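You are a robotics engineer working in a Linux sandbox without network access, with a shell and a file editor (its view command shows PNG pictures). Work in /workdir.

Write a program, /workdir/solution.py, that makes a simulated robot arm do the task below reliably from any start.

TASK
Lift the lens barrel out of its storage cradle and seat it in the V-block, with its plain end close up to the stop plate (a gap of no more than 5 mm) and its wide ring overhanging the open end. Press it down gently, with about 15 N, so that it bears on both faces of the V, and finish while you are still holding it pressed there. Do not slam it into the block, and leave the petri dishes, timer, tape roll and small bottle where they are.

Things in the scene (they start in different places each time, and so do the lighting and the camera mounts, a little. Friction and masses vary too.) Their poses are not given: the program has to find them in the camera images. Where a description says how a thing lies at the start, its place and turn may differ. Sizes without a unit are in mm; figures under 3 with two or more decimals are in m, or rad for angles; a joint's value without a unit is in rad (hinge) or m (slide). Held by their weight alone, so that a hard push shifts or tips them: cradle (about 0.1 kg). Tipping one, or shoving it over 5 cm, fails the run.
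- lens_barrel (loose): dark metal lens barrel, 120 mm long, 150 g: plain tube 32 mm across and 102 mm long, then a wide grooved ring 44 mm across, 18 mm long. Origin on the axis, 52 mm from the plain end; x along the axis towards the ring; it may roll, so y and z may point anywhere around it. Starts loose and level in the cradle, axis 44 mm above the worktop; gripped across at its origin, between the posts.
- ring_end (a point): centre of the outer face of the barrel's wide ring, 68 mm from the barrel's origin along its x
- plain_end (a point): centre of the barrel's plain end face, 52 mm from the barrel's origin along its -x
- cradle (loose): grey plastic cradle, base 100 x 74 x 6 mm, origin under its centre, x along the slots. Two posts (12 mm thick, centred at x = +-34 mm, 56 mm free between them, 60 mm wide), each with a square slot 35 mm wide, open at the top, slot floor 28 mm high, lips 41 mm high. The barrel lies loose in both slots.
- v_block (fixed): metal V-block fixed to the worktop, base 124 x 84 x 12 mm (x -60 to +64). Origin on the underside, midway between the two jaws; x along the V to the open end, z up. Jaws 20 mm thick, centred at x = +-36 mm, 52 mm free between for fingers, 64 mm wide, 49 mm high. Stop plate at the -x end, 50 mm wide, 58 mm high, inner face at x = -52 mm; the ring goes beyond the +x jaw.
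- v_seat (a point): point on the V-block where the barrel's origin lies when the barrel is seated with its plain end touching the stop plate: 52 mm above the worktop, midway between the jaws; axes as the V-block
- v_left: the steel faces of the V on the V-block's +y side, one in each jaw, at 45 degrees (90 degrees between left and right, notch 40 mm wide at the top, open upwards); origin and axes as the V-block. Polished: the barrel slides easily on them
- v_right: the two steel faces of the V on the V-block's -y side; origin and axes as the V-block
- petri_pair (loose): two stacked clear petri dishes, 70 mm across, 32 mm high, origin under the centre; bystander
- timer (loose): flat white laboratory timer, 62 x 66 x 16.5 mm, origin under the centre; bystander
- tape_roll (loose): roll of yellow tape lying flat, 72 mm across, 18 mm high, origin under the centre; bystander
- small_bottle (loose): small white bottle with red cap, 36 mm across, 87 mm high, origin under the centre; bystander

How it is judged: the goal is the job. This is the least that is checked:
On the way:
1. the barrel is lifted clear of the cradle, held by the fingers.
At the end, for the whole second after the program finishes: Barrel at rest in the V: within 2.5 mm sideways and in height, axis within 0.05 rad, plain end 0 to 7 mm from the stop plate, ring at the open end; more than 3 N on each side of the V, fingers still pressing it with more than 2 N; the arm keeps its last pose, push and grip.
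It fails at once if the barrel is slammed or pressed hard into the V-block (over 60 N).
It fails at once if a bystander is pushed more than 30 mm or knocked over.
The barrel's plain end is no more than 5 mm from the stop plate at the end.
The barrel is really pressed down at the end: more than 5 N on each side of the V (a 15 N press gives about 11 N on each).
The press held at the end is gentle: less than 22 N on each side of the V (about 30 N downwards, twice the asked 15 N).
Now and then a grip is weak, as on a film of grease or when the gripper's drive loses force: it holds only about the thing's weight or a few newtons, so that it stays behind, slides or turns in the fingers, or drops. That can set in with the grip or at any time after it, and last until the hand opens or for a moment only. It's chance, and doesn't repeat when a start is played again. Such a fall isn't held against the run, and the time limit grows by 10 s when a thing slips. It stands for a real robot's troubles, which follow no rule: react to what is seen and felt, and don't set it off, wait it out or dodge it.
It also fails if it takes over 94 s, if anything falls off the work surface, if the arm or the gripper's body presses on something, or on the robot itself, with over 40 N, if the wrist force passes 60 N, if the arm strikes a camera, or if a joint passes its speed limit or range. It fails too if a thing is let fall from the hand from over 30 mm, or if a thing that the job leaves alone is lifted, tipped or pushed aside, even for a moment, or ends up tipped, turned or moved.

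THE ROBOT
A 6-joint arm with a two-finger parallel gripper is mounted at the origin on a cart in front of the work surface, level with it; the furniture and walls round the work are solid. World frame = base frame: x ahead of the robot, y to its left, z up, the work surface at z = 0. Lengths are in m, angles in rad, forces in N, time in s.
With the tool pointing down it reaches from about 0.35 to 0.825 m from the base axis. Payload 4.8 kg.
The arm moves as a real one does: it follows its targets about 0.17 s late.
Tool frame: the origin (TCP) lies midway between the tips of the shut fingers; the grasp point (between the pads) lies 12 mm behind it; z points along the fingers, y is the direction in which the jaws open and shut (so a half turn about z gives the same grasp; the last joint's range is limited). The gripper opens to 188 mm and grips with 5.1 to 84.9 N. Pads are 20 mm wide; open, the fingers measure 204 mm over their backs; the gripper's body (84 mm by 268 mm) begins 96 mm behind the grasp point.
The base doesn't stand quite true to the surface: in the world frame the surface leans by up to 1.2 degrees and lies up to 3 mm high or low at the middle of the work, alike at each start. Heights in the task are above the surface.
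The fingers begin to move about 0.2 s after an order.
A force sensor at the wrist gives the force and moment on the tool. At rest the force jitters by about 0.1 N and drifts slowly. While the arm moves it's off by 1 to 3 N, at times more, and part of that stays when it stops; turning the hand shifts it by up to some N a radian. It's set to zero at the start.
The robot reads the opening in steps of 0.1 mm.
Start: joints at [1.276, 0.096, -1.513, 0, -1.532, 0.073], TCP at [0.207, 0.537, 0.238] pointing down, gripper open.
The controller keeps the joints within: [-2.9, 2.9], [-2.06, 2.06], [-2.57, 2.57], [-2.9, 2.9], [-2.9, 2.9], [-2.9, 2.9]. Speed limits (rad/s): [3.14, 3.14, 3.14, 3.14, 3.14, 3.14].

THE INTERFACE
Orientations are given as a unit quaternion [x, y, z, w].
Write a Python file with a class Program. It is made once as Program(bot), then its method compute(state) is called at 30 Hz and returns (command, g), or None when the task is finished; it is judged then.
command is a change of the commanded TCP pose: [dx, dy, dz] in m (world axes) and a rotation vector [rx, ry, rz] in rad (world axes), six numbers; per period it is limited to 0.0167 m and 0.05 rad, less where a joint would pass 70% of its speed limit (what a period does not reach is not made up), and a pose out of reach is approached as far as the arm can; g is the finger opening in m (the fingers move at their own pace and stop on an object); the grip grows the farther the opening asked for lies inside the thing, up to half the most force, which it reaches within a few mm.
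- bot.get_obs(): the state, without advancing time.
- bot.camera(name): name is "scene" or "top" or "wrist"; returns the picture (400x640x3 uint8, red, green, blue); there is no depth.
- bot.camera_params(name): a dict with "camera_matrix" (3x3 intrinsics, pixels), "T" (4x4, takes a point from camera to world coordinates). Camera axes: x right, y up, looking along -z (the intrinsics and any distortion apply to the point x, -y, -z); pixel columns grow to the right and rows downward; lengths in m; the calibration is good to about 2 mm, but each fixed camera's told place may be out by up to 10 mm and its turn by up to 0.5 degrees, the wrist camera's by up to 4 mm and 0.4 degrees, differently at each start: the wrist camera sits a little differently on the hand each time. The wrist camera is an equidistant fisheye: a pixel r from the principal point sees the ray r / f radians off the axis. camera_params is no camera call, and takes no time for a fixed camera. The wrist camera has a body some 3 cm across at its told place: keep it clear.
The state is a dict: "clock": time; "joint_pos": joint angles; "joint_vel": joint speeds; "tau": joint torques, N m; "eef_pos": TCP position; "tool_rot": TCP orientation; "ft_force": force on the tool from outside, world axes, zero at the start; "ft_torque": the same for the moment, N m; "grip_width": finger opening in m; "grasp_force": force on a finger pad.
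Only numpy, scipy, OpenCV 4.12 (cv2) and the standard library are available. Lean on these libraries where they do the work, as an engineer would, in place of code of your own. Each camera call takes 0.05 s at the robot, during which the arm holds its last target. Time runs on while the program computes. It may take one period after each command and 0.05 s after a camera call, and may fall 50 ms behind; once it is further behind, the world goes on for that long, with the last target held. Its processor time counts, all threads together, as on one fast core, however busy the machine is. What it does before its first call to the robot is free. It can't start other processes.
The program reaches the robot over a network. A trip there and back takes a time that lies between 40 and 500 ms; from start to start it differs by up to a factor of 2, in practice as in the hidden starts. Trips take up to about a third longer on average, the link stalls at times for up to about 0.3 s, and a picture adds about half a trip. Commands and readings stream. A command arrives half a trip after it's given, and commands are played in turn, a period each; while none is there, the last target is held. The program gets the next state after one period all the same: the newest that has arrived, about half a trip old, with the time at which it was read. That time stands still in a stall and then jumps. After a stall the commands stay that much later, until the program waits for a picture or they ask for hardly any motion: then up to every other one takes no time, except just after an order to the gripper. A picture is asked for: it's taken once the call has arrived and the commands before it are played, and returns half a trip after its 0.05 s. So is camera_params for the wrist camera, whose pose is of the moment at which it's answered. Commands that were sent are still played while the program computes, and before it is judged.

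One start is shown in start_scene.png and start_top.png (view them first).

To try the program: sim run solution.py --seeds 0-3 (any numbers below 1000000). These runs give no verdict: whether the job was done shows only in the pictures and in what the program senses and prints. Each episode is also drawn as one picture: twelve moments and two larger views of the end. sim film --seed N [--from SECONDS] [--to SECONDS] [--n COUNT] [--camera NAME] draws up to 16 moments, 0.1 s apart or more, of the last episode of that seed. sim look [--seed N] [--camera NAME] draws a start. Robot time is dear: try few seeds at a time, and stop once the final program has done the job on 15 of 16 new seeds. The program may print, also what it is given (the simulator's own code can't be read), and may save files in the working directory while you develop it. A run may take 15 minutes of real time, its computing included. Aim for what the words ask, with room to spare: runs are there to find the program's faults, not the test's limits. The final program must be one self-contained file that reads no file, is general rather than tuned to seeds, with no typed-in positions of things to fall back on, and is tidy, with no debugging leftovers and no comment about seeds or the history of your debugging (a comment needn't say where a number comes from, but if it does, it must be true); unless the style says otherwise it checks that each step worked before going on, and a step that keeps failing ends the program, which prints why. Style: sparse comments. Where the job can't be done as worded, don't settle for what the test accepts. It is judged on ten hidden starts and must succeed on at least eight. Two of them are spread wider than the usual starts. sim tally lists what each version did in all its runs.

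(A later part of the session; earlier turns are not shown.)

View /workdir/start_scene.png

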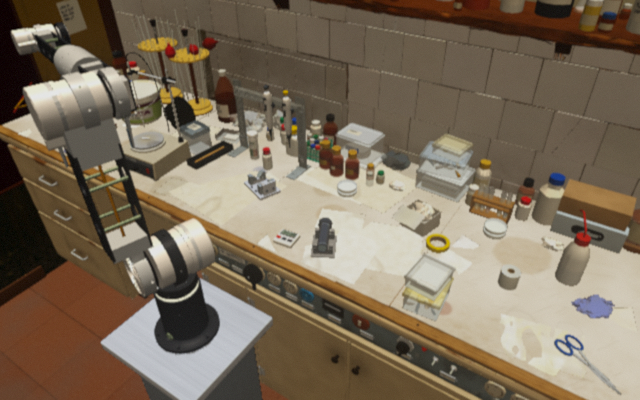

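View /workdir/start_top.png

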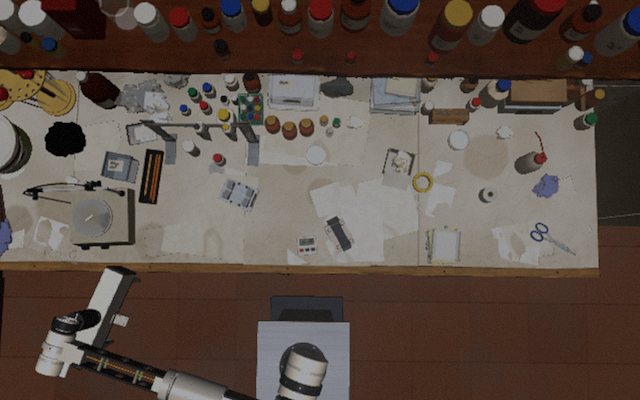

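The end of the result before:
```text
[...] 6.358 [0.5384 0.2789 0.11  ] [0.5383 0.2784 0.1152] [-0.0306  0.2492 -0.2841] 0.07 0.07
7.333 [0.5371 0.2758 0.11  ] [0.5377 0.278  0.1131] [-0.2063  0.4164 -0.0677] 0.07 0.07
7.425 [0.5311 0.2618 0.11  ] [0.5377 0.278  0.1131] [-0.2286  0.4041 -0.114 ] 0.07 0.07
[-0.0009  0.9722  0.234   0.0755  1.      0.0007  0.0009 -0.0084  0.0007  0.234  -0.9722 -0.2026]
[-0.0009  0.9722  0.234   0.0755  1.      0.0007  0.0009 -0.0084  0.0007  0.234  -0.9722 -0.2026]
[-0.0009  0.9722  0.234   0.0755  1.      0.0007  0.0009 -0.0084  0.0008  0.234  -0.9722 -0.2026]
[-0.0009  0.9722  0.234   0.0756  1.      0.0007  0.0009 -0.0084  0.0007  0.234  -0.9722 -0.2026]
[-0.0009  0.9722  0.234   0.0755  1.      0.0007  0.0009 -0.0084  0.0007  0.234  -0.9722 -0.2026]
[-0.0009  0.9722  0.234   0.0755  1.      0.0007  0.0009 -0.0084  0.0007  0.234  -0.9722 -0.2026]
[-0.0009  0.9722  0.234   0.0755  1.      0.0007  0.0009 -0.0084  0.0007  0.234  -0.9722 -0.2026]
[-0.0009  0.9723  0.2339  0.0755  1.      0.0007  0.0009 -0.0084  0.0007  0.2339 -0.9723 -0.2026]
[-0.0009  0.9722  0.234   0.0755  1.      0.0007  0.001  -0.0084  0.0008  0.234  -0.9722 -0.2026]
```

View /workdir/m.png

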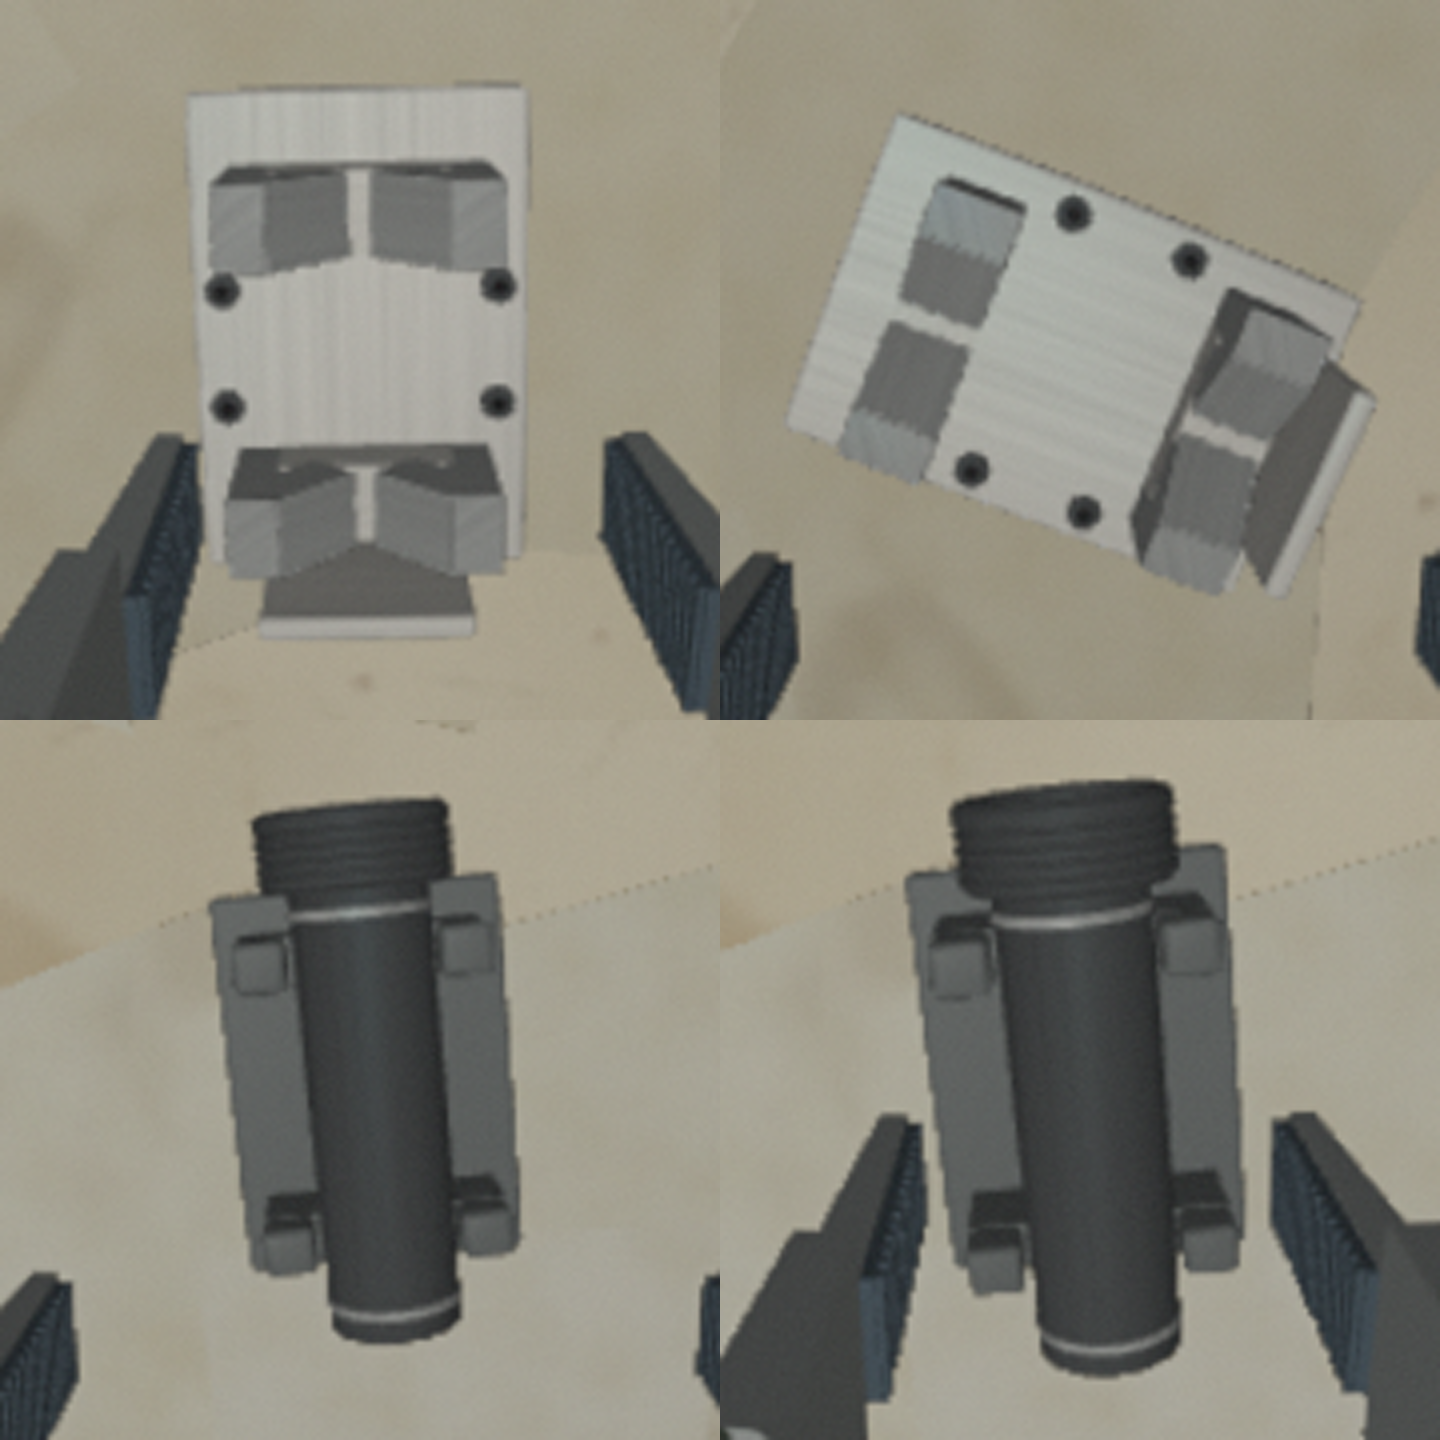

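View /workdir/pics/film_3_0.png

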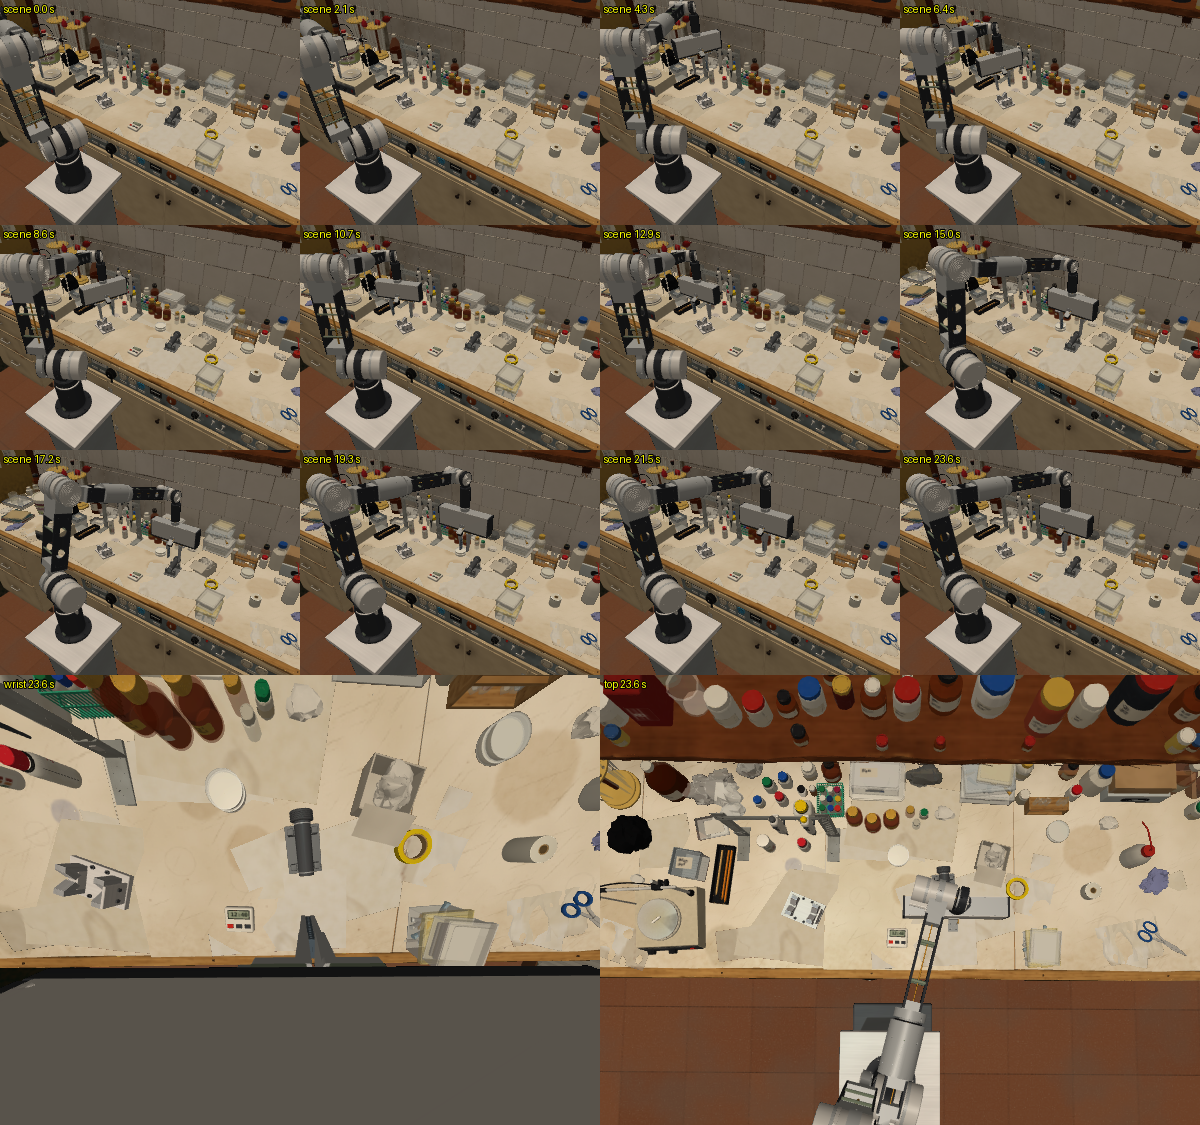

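```bash
cd /workdir; cat > vis.py <<'E'
from collections import namedtuple

import cv2
import numpy as np
from scipy.optimize import least_squares
from scipy.spatial import ConvexHull
from scipy.spatial.transform import Rotation as Rot

cv2.setNumThreads(1)

MM = 1e-3
EX, EY, EZ = np.eye(3)
TUBE_R, RING_R = 16 * MM, 22 * MM
PLAIN_X, SHOULDER_X, RING_X = -52 * MM, 50 * MM, 68 * MM
BAND_X = (-46 * MM, 43 * MM)
SEAT_Z, CRADLE_Z, TABLE_Z = 51.6 * MM, 44 * MM, 19 * MM


# ---------------------------------------------------------------- geometry

def pose(p=(0, 0, 0), yaw=0.0, pitch=0.0, roll=0.0):
    T = np.eye(4)
    T[:3, :3] = Rot.from_euler("ZYX", [yaw, pitch, roll]).as_matrix()
    T[:3, 3] = p
    return T


def twist(v):
    T = np.eye(4)
    T[:3, :3] = Rot.from_rotvec(v[3:]).as_matrix()
    T[:3, 3] = v[:3]
    return T


def apply(T, points):
    return points @ T[:3, :3].T + T[:3, 3]


def unit(v):
    return v / (np.linalg.norm(v, axis=-1, keepdims=True) + 1e-12)


def heading(T):
    return np.arctan2(T[1, 0], T[0, 0])


def wrap(angle):
    return (angle + np.pi) % (2 * np.pi) - np.pi


class Prism:
    """A convex (y, z) profile drawn out along x; sizes in mm."""

    def __init__(self, x0, x1, profile):
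        self.ends = np.array([[(x, y, z) for y, z in profile] for x in (x0, x1)]) * MM
        self.planes = np.unique(ConvexHull(self.ends.reshape(-1, 3)).equations.round(9), axis=0)

    @classmethod
    def box(cls, x0, x1, y0, y1, z0, z1):
        return cls(x0, x1, [(y0, z0), (y1, z0), (y1, z1), (y0, z1)])

    @classmethod
    def rod(cls, x0, x1, r):
        return cls(x0, x1, [(r * np.cos(a), r * np.sin(a)) for a in np.arange(16) * np.pi / 8])

    def hides(self, eye, points, inset=0.2 * MM):
        normals, offsets = self.planes[:, :3], self.planes[:, 3] + inset
        start, rate = normals @ eye + offsets, (points - eye) @ normals.T
        t = -start / np.where(np.abs(rate) < 1e-12, 1e-12, rate)
        return np.where(rate < 0, t, 0).max(1) < np.minimum(np.where(rate < 0, 1, t).min(1), 1)


# Sample points on a model's edges. `side` is a direction across the edge;
# `sign` is +1 where the picture gets brighter that way, 0 where that is unknown.
Edges = namedtuple("Edges", "point along side sign")


def join(parts):
    return Edges(*(np.concatenate(column) for column in zip(*parts)))


def select(edges, keep):
    return Edges(*(column[keep] for column in edges))


def line(a, b, side=EZ, sign=0, step=3 * MM):
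    a, b = np.asarray(a, float), np.asarray(b, float)
    n = max(int(np.linalg.norm(b - a) / step), 2)
    s = (np.arange(1, n + 1) / (n + 1))[:, None]
    return Edges(a + s * (b - a), np.tile(unit(b - a), (n, 1)), np.tile(side, (n, 1)), np.full(n, sign))


def circle(centre, radius, u, v, n, sign, side=None):
    a = (np.arange(n) * 2 * np.pi / n)[:, None]
    out = np.cos(a) * u + np.sin(a) * v
    side = out if side is None else np.tile(side, (n, 1))
    return Edges(centre + radius * out, np.cos(a) * v - np.sin(a) * u, side, np.full(n, sign))


def unhidden(edges, solids, eye):
    return select(edges, ~np.any([s.hides(eye, edges.point) for s in solids], axis=0))


class VBlock:
    def __init__(self):
        base, plate = Prism.box(-60, 64, -42, 42, 0, 12), Prism.box(-60, -52, -25, 25, 12, 58)
        self.solids, parts = [base, plate], []
        for solid in (base, plate):
            top = [solid.ends[0, 2], solid.ends[1, 2], solid.ends[1, 3], solid.ends[0, 3]]
            parts += [line(top[i - 1], top[i]) for i in range(4)]
        for x in (-36, 36):
            self.solids.append(Prism.box(x - 10, x + 10, -32, 32, 12, 28))
            for s in (-1, 1):
                jaw = Prism(x - 10, x + 10, [(2.5 * s, 12), (32 * s, 12), (32 * s, 49), (20 * s, 49), (2.5 * s, 31.5)])
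                self.solids.append(jaw)
                parts += [line(*jaw.ends[:, i]) for i in (1, 2, 3, 4)]
                parts += [line(end[i], end[i + 1]) for end in jaw.ends for i in (0, 1, 2, 3)]
        parts += [circle(np.array([x, y, 14]) * MM, 4.5 * MM, EX, EY, 14, 1) for x in (-15, 15) for y in (-35, 35)]
        self.all_edges = join(parts)

    def edges(self, eye):
        return unhidden(self.all_edges, self.solids, eye)


class Barrel:
    def __init__(self):
        self.solids = [Prism.rod(PLAIN_X / MM, SHOULDER_X / MM, TUBE_R / MM),
                       Prism.rod(SHOULDER_X / MM, RING_X / MM, RING_R / MM)]

    def edges(self, eye):
        reach = max(np.hypot(eye[1], eye[2]), 2 * RING_R)
        near = unit(eye * [0, 1, 1])
        across = np.cross(EX, near)
        parts = []
        for x0, x1, r in ((PLAIN_X, SHOULDER_X, TUBE_R), (SHOULDER_X, RING_X, RING_R)):
            for s in (-1, 1):
                out = r / reach * near + s * np.sqrt(1 - (r / reach) ** 2) * across
                parts.append(line(x0 * EX + r * out, x1 * EX + r * out, out, 1, 2.5 * MM))
        for x, r, outward in ((PLAIN_X, TUBE_R, -1), (SHOULDER_X, RING_R, -1), (RING_X, RING_R, 1)):
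            rim = circle(x * EX, r, EY, EZ, 48, 1, outward * EX)
            face_seen, wall_seen = (eye[0] - x) * outward > 0, rim.point @ near * reach > r * r
            rim = rim._replace(side=unit(rim.point - x * EX)) if face_seen else rim
            keep = wall_seen != face_seen
            if x == SHOULDER_X:
                keep &= np.abs(rim.point @ across) > TUBE_R
            parts.append(select(rim, keep))
        for x in BAND_X:
            for s in (-1, 1):
                band = circle((x + s * MM) * EX, TUBE_R + 0.3 * MM, EY, EZ, 40, 1, -s * EX)
                parts.append(select(band, band.point @ near > 0.4 * TUBE_R))
        return unhidden(join(parts), self.solids, eye)


def hand_solids(width):
    half = width / MM / 2
    solids = [Prism.box(-45, 45, -140, 140, -190, -105)]
    for s in (-1, 1):
        solids.append(Prism.box(-12, 12, s * (half - 1.5), s * (half + 11), -50, 2))
        solids.append(Prism.box(-17, 17, s * (half - 1.5), s * (half + 30), -110, -40))
    return solids


# ------------------------------------------------------------------ vision

class View:
    """A picture from a camera at `mount` on `carrier`; with a finger opening it is the wrist fisheye."""

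    def __init__(self, picture, K, mount, carrier=np.eye(4), opening=None):
        self.image = np.log(cv2.GaussianBlur(picture.astype(np.float32), (0, 0), 0.6) + 12)
        self.K, self.mount, self.carrier = K, mount, carrier
        self.fisheye = opening is not None
        self.hand = hand_solids(opening) if self.fisheye else []

    @property
    def eye(self):
        return (self.carrier @ self.mount)[:3, 3]

    def project(self, points, mount=None):
        camera = self.carrier @ (self.mount if mount is None else mount)
        q = (points - camera[:3, 3]) @ camera[:3, :3] * [1, -1, -1]
        r = np.hypot(q[..., 0], q[..., 1]) + 1e-12
        scale = np.arctan2(r, q[..., 2]) / r if self.fisheye else 1 / q[..., 2]
        return q[..., :2] * scale[..., None] * self.K[0, 0] + self.K[:2, 2]

    def sample(self, pixels):
        return cv2.remap(self.image, pixels.astype(np.float32), None, cv2.INTER_CUBIC, borderMode=cv2.BORDER_REPLICATE)

    def sees(self, points):
        pixels = self.project(points)
        seen = np.all((pixels > 3) & (pixels < np.array(self.image.shape[1::-1]) - 4), axis=1)
        local = apply(np.linalg.inv(self.carrier), points)
        for solid in self.hand:
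            seen &= ~solid.hides(self.mount[:3, 3], local)
        return seen

    def model_edges(self, model, T):
        return model.edges(apply(np.linalg.inv(T), self.eye))


def trace(project, T, edges):
    """Where the edge points land under `project`, and their normals there."""
    at, ahead, beside = (project(apply(T, edges.point + MM * d)) for d in (0, edges.along, edges.side))
    normal = unit(ahead - at)[:, ::-1] * [1, -1]
    return at, normal * np.where(np.sum(normal * (beside - at), axis=1) < 0, -1, 1)[:, None]


def search(view, model, origin_z, plane_z, low, high, yaws, cell, count):
    """The best level poses with the origin between the corners low and high, by edge correlation on a plan view."""
    pad = int(0.1 / cell)
    xs, ys = (np.arange(-pad, int((b - a) / cell) + pad + 1) * cell + a for a, b in zip(low, high))
    grid = np.dstack([*np.meshgrid(xs, ys), np.full((len(ys), len(xs)), plane_z)])
    plan = cv2.GaussianBlur(view.sample(view.project(grid)).mean(2), (0, 0), 0.7)
    gx, gy = (cv2.Sobel(plan, cv2.CV_32F, i, 1 - i, scale=1 / 8) for i in (1, 0))
    size = np.sqrt(gx * gx + gy * gy + 0.03 ** 2)
    gx, gy = gx / size, gy / size
    features = cv2.GaussianBlur(np.dstack([gx * gx - gy * gy, 2 * gx * gy, gx, gy]), (0, 0), 0.6)

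    middle, eye = (np.asarray(low) + high) / 2, view.eye

    def onto_plan(points):
        flat = eye + (points - eye) * ((plane_z - eye[2]) / (points[:, 2:] - eye[2]))
        return (flat[:, :2] - middle) / cell + pad

    scores = []
    for yaw in yaws:
        T = pose([*middle, origin_z], yaw)
        edges = view.model_edges(model, T)
        at, normal = trace(onto_plan, T, edges)
        (nx, ny), known = normal.T, edges.sign
        weights = np.column_stack([(nx * nx - ny * ny) * (1 - known), 2 * nx * ny * (1 - known), nx * known, ny * known])
        template = np.zeros((2 * pad + 1, 2 * pad + 1, 4), np.float32)
        columns, rows = np.clip(np.rint(at), 0, 2 * pad).astype(int).T
        np.add.at(template, (rows, columns), weights / len(at))
        scores.append(cv2.matchTemplate(features, template, cv2.TM_CCORR))
    scores, found = np.array(scores), []
    for _ in range(count):
        k, row, column = np.unravel_index(scores.argmax(), scores.shape)
        found.append((scores[k, row, column], pose([xs[column + pad], ys[row + pad], origin_z], yaws[k])))
        r = int(0.03 / cell)
        scores[np.abs(wrap(yaws - yaws[k])) < 1.0, max(row - r, 0):row + r, max(column - r, 0):column + r] = -1
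    return found


def match_edges(view, model, T, reach):
    """For each visible model point: the nearest strong picture edge along its normal, if any."""
    edges = view.model_edges(model, T)
    edges = select(edges, view.sees(apply(T, edges.point)))
    if len(edges.point) == 0:
        return edges.point, np.zeros((0, 2)), np.zeros((0, 2)), np.zeros(0)
    at, normal = trace(view.project, T, edges)
    steps = np.arange(-reach - 1, reach + 1.01, 0.5)
    profile = view.sample(at[:, None] + steps[:, None] * normal[:, None])
    slope, steps = profile[:, 2:] - profile[:, :-2], steps[1:-1]
    strength = np.where(edges.sign[:, None] > 0, slope.mean(2), np.sqrt((slope ** 2).mean(2)))
    before, here, after = strength[:, :-2], strength[:, 1:-1], strength[:, 2:]
    peak = (here >= before) & (here > after) & (here > 0.025)
    merit = peak * np.sqrt(np.abs(here)) * np.exp(-(steps[1:-1] / reach) ** 2)
    best = np.arange(len(at)), merit.argmax(1)
    bend = np.minimum(before[best] - 2 * here[best] + after[best], -1e-6)
    shift = steps[1:-1][best[1]] + 0.25 * np.clip((before[best] - after[best]) / bend, -1, 1)
    return edges.point, at + shift[:, None] * normal, normal, peak[best] * np.minimum(here[best] / 0.08, 1)


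def fit(views, model, start, spread, mount_spread=None, reaches=(5, 3, 2, 1.5)):
    """Refine a pose (and the camera mount, if it has a spread) on the views' edges.

    `spread` is how far each of the pose's six own coordinates may be off.
    Returns the pose and the share of the model's visible edges that the pictures confirm.
    """
    sigma = np.r_[spread, [] if mount_spread is None else mount_spread]
    told, x = views[0].mount, np.zeros(len(sigma))

    def unpack(x):
        v = x * sigma
        return start @ twist(v[:6]), None if mount_spread is None else told @ twist(v[6:])

    def errors(x):
        T, mount = unpack(x)
        return np.concatenate([np.sum((view.project(apply(T, points), mount) - target) * normal, axis=1)
                               for view, (points, target, normal, _) in zip(views, matches)])

    for reach in reaches:
        matches = [match_edges(view, model, unpack(x)[0], reach) for view in views]
        weight = np.concatenate([m[3] for m in matches])
        if np.count_nonzero(weight) < 30:
            return start, 0.0
        x = least_squares(lambda x: np.r_[weight * errors(x), x], x, loss="soft_l1", f_scale=reach / 4, max_nfev=8).x
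        if mount_spread is not None:
            for view in views:
                view.mount = unpack(x)[1]
    return unpack(x)[0], np.mean((weight > 0) & (np.abs(errors(x)) < 0.9))
E
cat > dbg.py <<'E'
from vis import *
import pickle,glob,time
np.set_printoptions(precision=4,suppress=True,linewidth=200)
def tool(st):
    M=np.eye(4);M[:3,:3]=Rot.from_quat(st['tool_rot']).as_matrix();M[:3,3]=st['eef_pos'];return M
def overlay(im,view,model,T,half=90,z=4):
    e=view.model_edges(model,T);P=apply(T,e.point);P=P[view.sees(P)];uv=view.project(P)
    c=view.project(T[:3,3][None])[0]
    M=np.array([[z,0,z*(half-c[0])],[0,z,z*(half-c[1])]])
    o=cv2.warpAffine(im[...,::-1],M,(int(2*half*z),)*2,flags=cv2.INTER_CUBIC)
    o=np.clip(o*(200/np.percentile(o,98)),0,255).astype('u1')
    for p in uv@M[:,:2].T+M[:,2]: cv2.circle(o,(int(p[0]*4),int(p[1]*4)),4,(0,0,255),-1,cv2.LINE_AA,2)
    return o
def desc(T): return np.r_[T[:3,3]*1000,np.degrees(Rot.from_matrix(T[:3,:3]).as_euler('ZYX'))].round(2)
def grid(ims,n):
    ims=ims+[ims[0]*0]*(-len(ims)%n); return np.vstack([np.hstack(ims[i:i+n]) for i in range(0,len(ims),n)])
E
cat > t1.py <<'E'
from dbg import *
l,s=pickle.load(open('d/q0.pkl','rb'))
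mount=np.linalg.inv(tool(s[0][2]))@s[0][1]['T']
vs=[View(im,p['camera_matrix'],mount,tool(st),st['grip_width']) for im,p,st in s]
V,B=VBlock(),Barrel()
for i in (1,2,3,4):
    t=time.time();f=search(vs[i],V,0,.025,(.5,.24),(.58,.32),np.radians(np.arange(0,360,5)),.002,2);t1=time.time()
    T,q=fit([vs[i]],V,f[0][1],[.01,.01,.01,.02,.02,.1]);print([(round(a,2),desc(b)) for a,b in f],desc(T),q,t1-t,time.time()-t1)
TV,q=fit(vs[2:5],V,T,[.01,.01,.01,.02,.02,.1],[.0025]*3+[.004]*3);print(desc(TV),q,desc(np.linalg.inv(mount)@vs[2].mount))
for v in vs: v.mount=vs[2].mount
for i in (7,6,5):
    f=search(vs[i],B,.044,.044,(.57,-.21),(.65,-.13),np.radians(np.arange(0,360,5)),.002,2)
    T,q=fit([vs[i]],B,f[0][1],[.01,.01,.01,1e-6,.05,.1]);print([(round(a,2),desc(b)) for a,b in f],desc(T),q)
T,q=fit(vs[5:8],B,T,[.01,.01,.01,1e-6,.05,.1]);print(desc(T),q)
cv2.imwrite('m.png',grid([overlay(s[2][0],vs[2],V,TV),overlay(s[4][0],vs[4],V,TV),overlay(s[5][0],vs[5],B,T),overlay(s[6][0],vs[6],B,T)],2))
E
OMP_NUM_THREADS=1 python3 t1.py
```

View /workdir/m.png

```text
[(np.float32(0.56), array([532., 278.,   0.,  70.,   0.,   0.])), (np.float32(0.51), array([ 532.,  278.,    0., -110.,    0.,    0.]))] [532.17 277.59   0.16  68.37   0.21  -0.99] 0.883419689119171 0.3233940601348877 0.024350404739379883
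[(np.float32(0.58), array([532., 278.,   0.,  70.,   0.,   0.])), (np.float32(0.54), array([ 532.,  278.,    0., -110.,    0.,    0.]))] [532.19 277.46  -1.93  68.47   0.07  -0.44] 0.9066147859922179 0.30896615982055664 0.021457195281982422
[(np.float32(0.59), array([530., 278.,   0.,  70.,   0.,   0.])), (np.float32(0.54), array([ 530.,  278.,    0., -110.,    0.,    0.]))] [530.91 277.46   2.7   68.42   0.48  -0.48] 0.8260869565217391 0.3269977569580078 0.0261843204498291
[(np.float32(0.54), array([530., 280.,   0.,  70.,   0.,   0.])), (np.float32(0.52), array([ 530.,  280.,    0., -110.,    0.,    0.]))] [530.97 280.46   3.14  68.67   0.23  -0.2 ] 0.8461538461538461 0.3185138702392578 0.027063608169555664
[533.4  279.3    1.25  67.3    0.56  -0.72] 0.8184059161873459 [ 0.18  3.62  0.14 -1.32 -0.07 -0.21]
[(np.float32(0.72), array([ 604., -174.,   44.,    5.,    0.,    0.])), (np.float32(0.44), array([ 618., -172.,   44., -175.,    0.,    0.]))] [ 603.73 -173.18   45.84    4.57   -1.13    0.  ] 0.7688679245283019
[(np.float32(0.65), array([ 604., -172.,   44.,    5.,    0.,    0.])), (np.float32(0.38), array([ 622., -172.,   44.,  180.,    0.,    0.]))] [ 604.61 -172.1    42.51    4.47    2.15   -0.01] 0.8760330578512396
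[(np.float32(0.65), array([ 604., -172.,   44.,    5.,    0.,    0.])), (np.float32(0.4), array([ 634., -172.,   44.,  180.,    0.,    0.]))] [ 604.79 -172.82   36.94    4.43    3.39   -0.02] 0.8164556962025317
[ 604.42 -172.83   40.63    4.76    1.77   -0.  ] 0.7014314928425358
```

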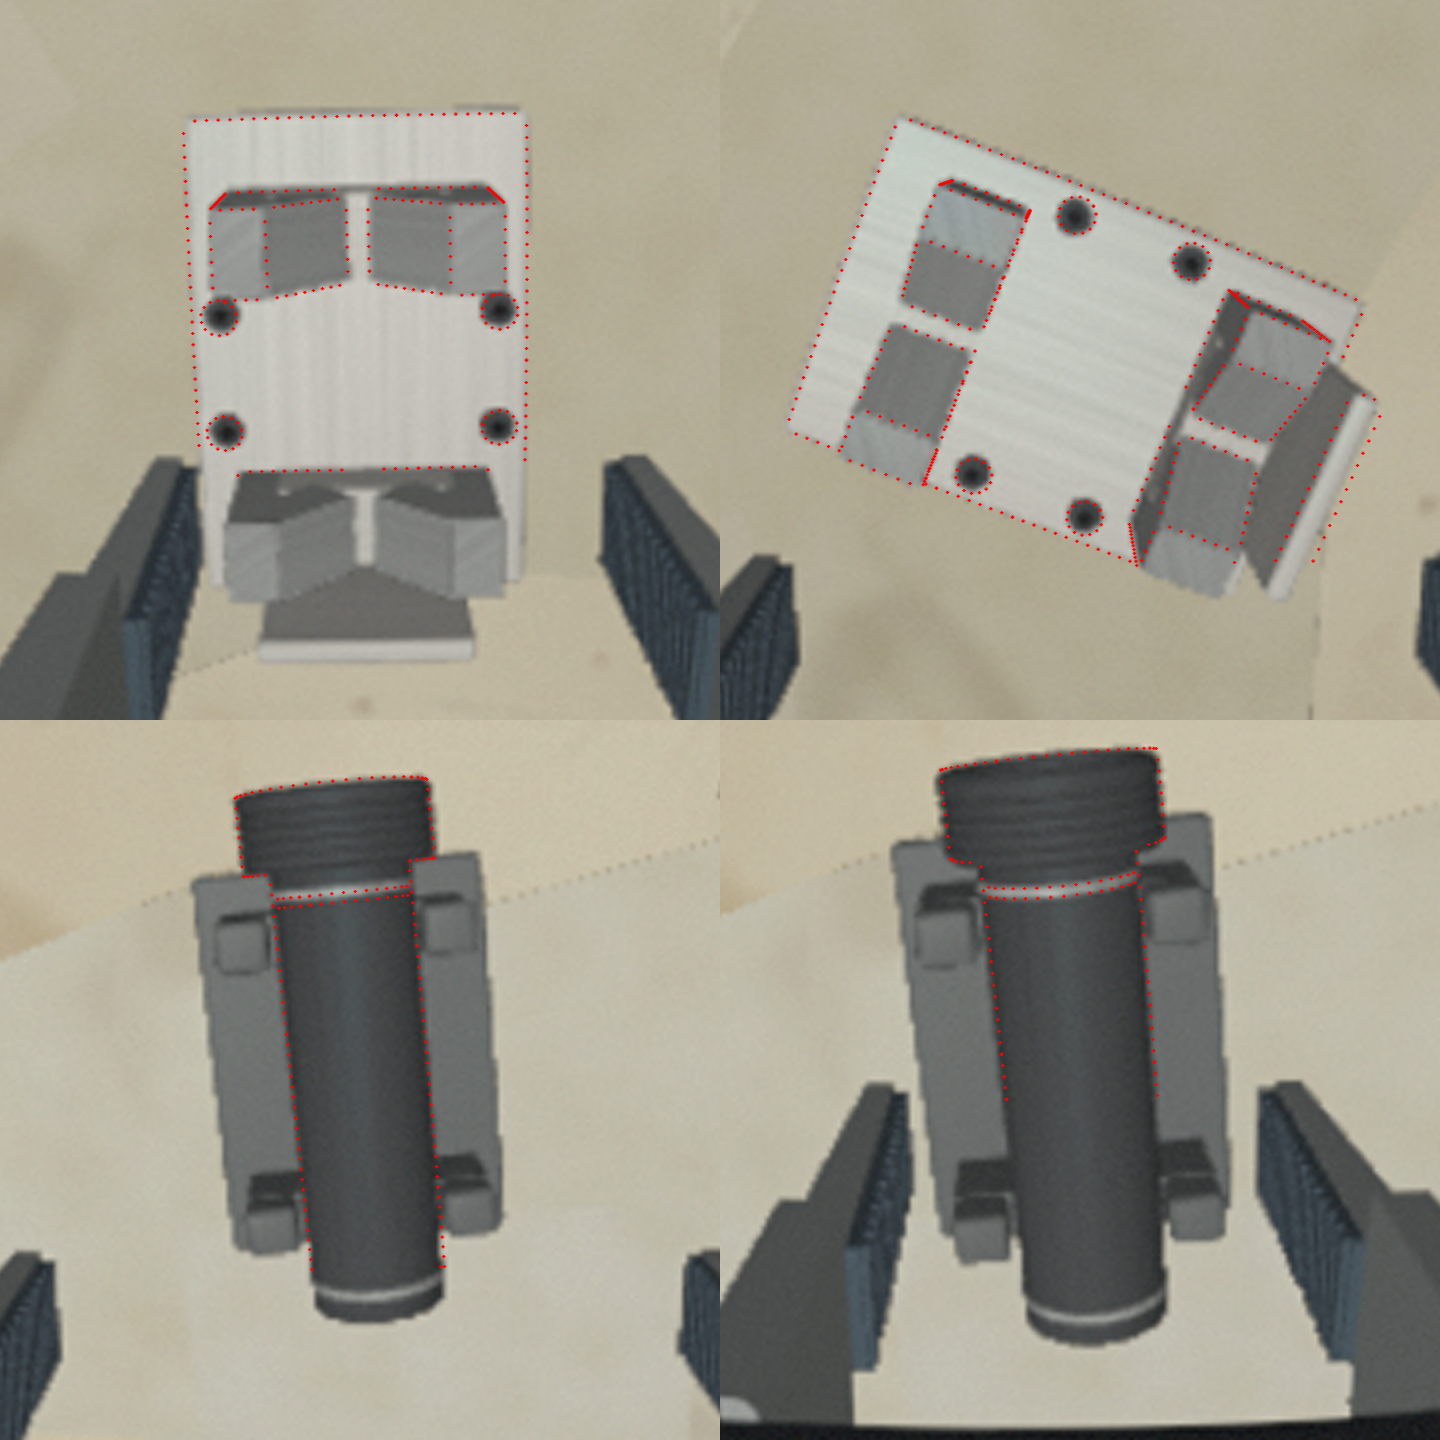

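```bash
cd /workdir; python3 - <<'E'
s=open('vis.py').read()
s=s.replace("Prism.box(-60, -52, -25, 25, 12, 58)","Prism.box(-58, -52, -25, 25, 12, 58)")
s=s.replace("Prism.box(-45, 45, -140, 140, -190, -105)","Prism.box(-42, 42, -140, 140, -195, -153)")
s=s.replace("np.log(cv2.GaussianBlur(picture.astype(np.float32), (0, 0), 0.6) + 12)","cv2.GaussianBlur(picture.astype(np.float32), (0, 0), 0.5) + 12")
s=s.replace("plan = cv2.GaussianBlur(view.sample(view.project(grid)).mean(2), (0, 0), 0.7)","plan = np.log(cv2.GaussianBlur(view.sample(view.project(grid)).mean(2), (0, 0), 0.7).clip(1))")
s=s.replace("slope, steps = profile[:, 2:] - profile[:, :-2], steps[1:-1]","slope = (profile[:, 2:] - profile[:, :-2]) / profile.mean((1, 2), keepdims=True)\n    steps = steps[1:-1]")
s=s.replace("""        x = least_squares(lambda x: np.r_[weight * errors(x), x], x, loss="soft_l1", f_scale=reach / 4, max_nfev=8).x
""","""        for _ in range(3):
            trust = weight / np.hypot(1, errors(x) / (reach / 3))
            x = least_squares(lambda x: np.r_[trust * errors(x), x], x, method="lm", max_nfev=2 * len(x)).x
""")
open('vis.py','w').write(s)
E
OMP_NUM_THREADS=1 python3 t1.py
```

View /workdir/m.png

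```text
[(np.float32(0.57), array([532., 278.,   0.,  70.,   0.,   0.])), (np.float32(0.51), array([ 532.,  278.,    0., -110.,    0.,    0.]))] [532.39 277.81   0.66  68.36  -0.18  -1.11] 0.9313304721030042 0.30756115913391113 0.03435325622558594
[(np.float32(0.59), array([532., 278.,   0.,  70.,   0.,   0.])), (np.float32(0.53), array([ 532.,  278.,    0., -110.,    0.,    0.]))] [531.81 278.06   2.66  68.46   0.09   0.37] 0.8558558558558559 0.3056213855743408 0.03463482856750488
[(np.float32(0.59), array([530., 278.,   0.,  70.,   0.,   0.])), (np.float32(0.55), array([ 530.,  278.,    0., -110.,    0.,    0.]))] [531.07 277.42   2.98  68.4    0.42  -0.63] 0.8261802575107297 0.3102564811706543 0.036875009536743164
[(np.float32(0.54), array([530., 280.,   0.,  70.,   0.,   0.])), (np.float32(0.52), array([ 530.,  280.,    0., -110.,    0.,    0.]))] [531.36 280.42   3.44  68.7   -0.07  -0.72] 0.8347107438016529 0.31331896781921387 0.03601503372192383
[533.48 279.43   1.98  68.16   0.26  -0.68] 0.7942652329749104 [ 0.55  2.27  0.49 -0.44 -0.04  0.02]
[(np.float32(0.73), array([ 604., -172.,   44.,    5.,    0.,    0.])), (np.float32(0.44), array([ 618., -170.,   44., -175.,    0.,    0.]))] [ 603.93 -171.8    49.03    5.4    -0.11   -0.  ] 0.8349056603773585
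[(np.float32(0.64), array([ 604., -172.,   44.,    5.,    0.,    0.])), (np.float32(0.38), array([ 588., -174.,   44., -175.,    0.,    0.]))] [ 605.15 -172.59   46.73    5.29    2.26    0.01] 0.8962264150943396
[(np.float32(0.65), array([ 604., -172.,   44.,    5.,    0.,    0.])), (np.float32(0.42), array([ 632., -172.,   44.,  180.,    0.,    0.]))] [ 604.85 -172.68   46.05    5.31    3.58    0.01] 0.8066037735849056
[ 604.72 -172.52   45.86    5.27    2.66    0.01] 0.7389937106918238
```

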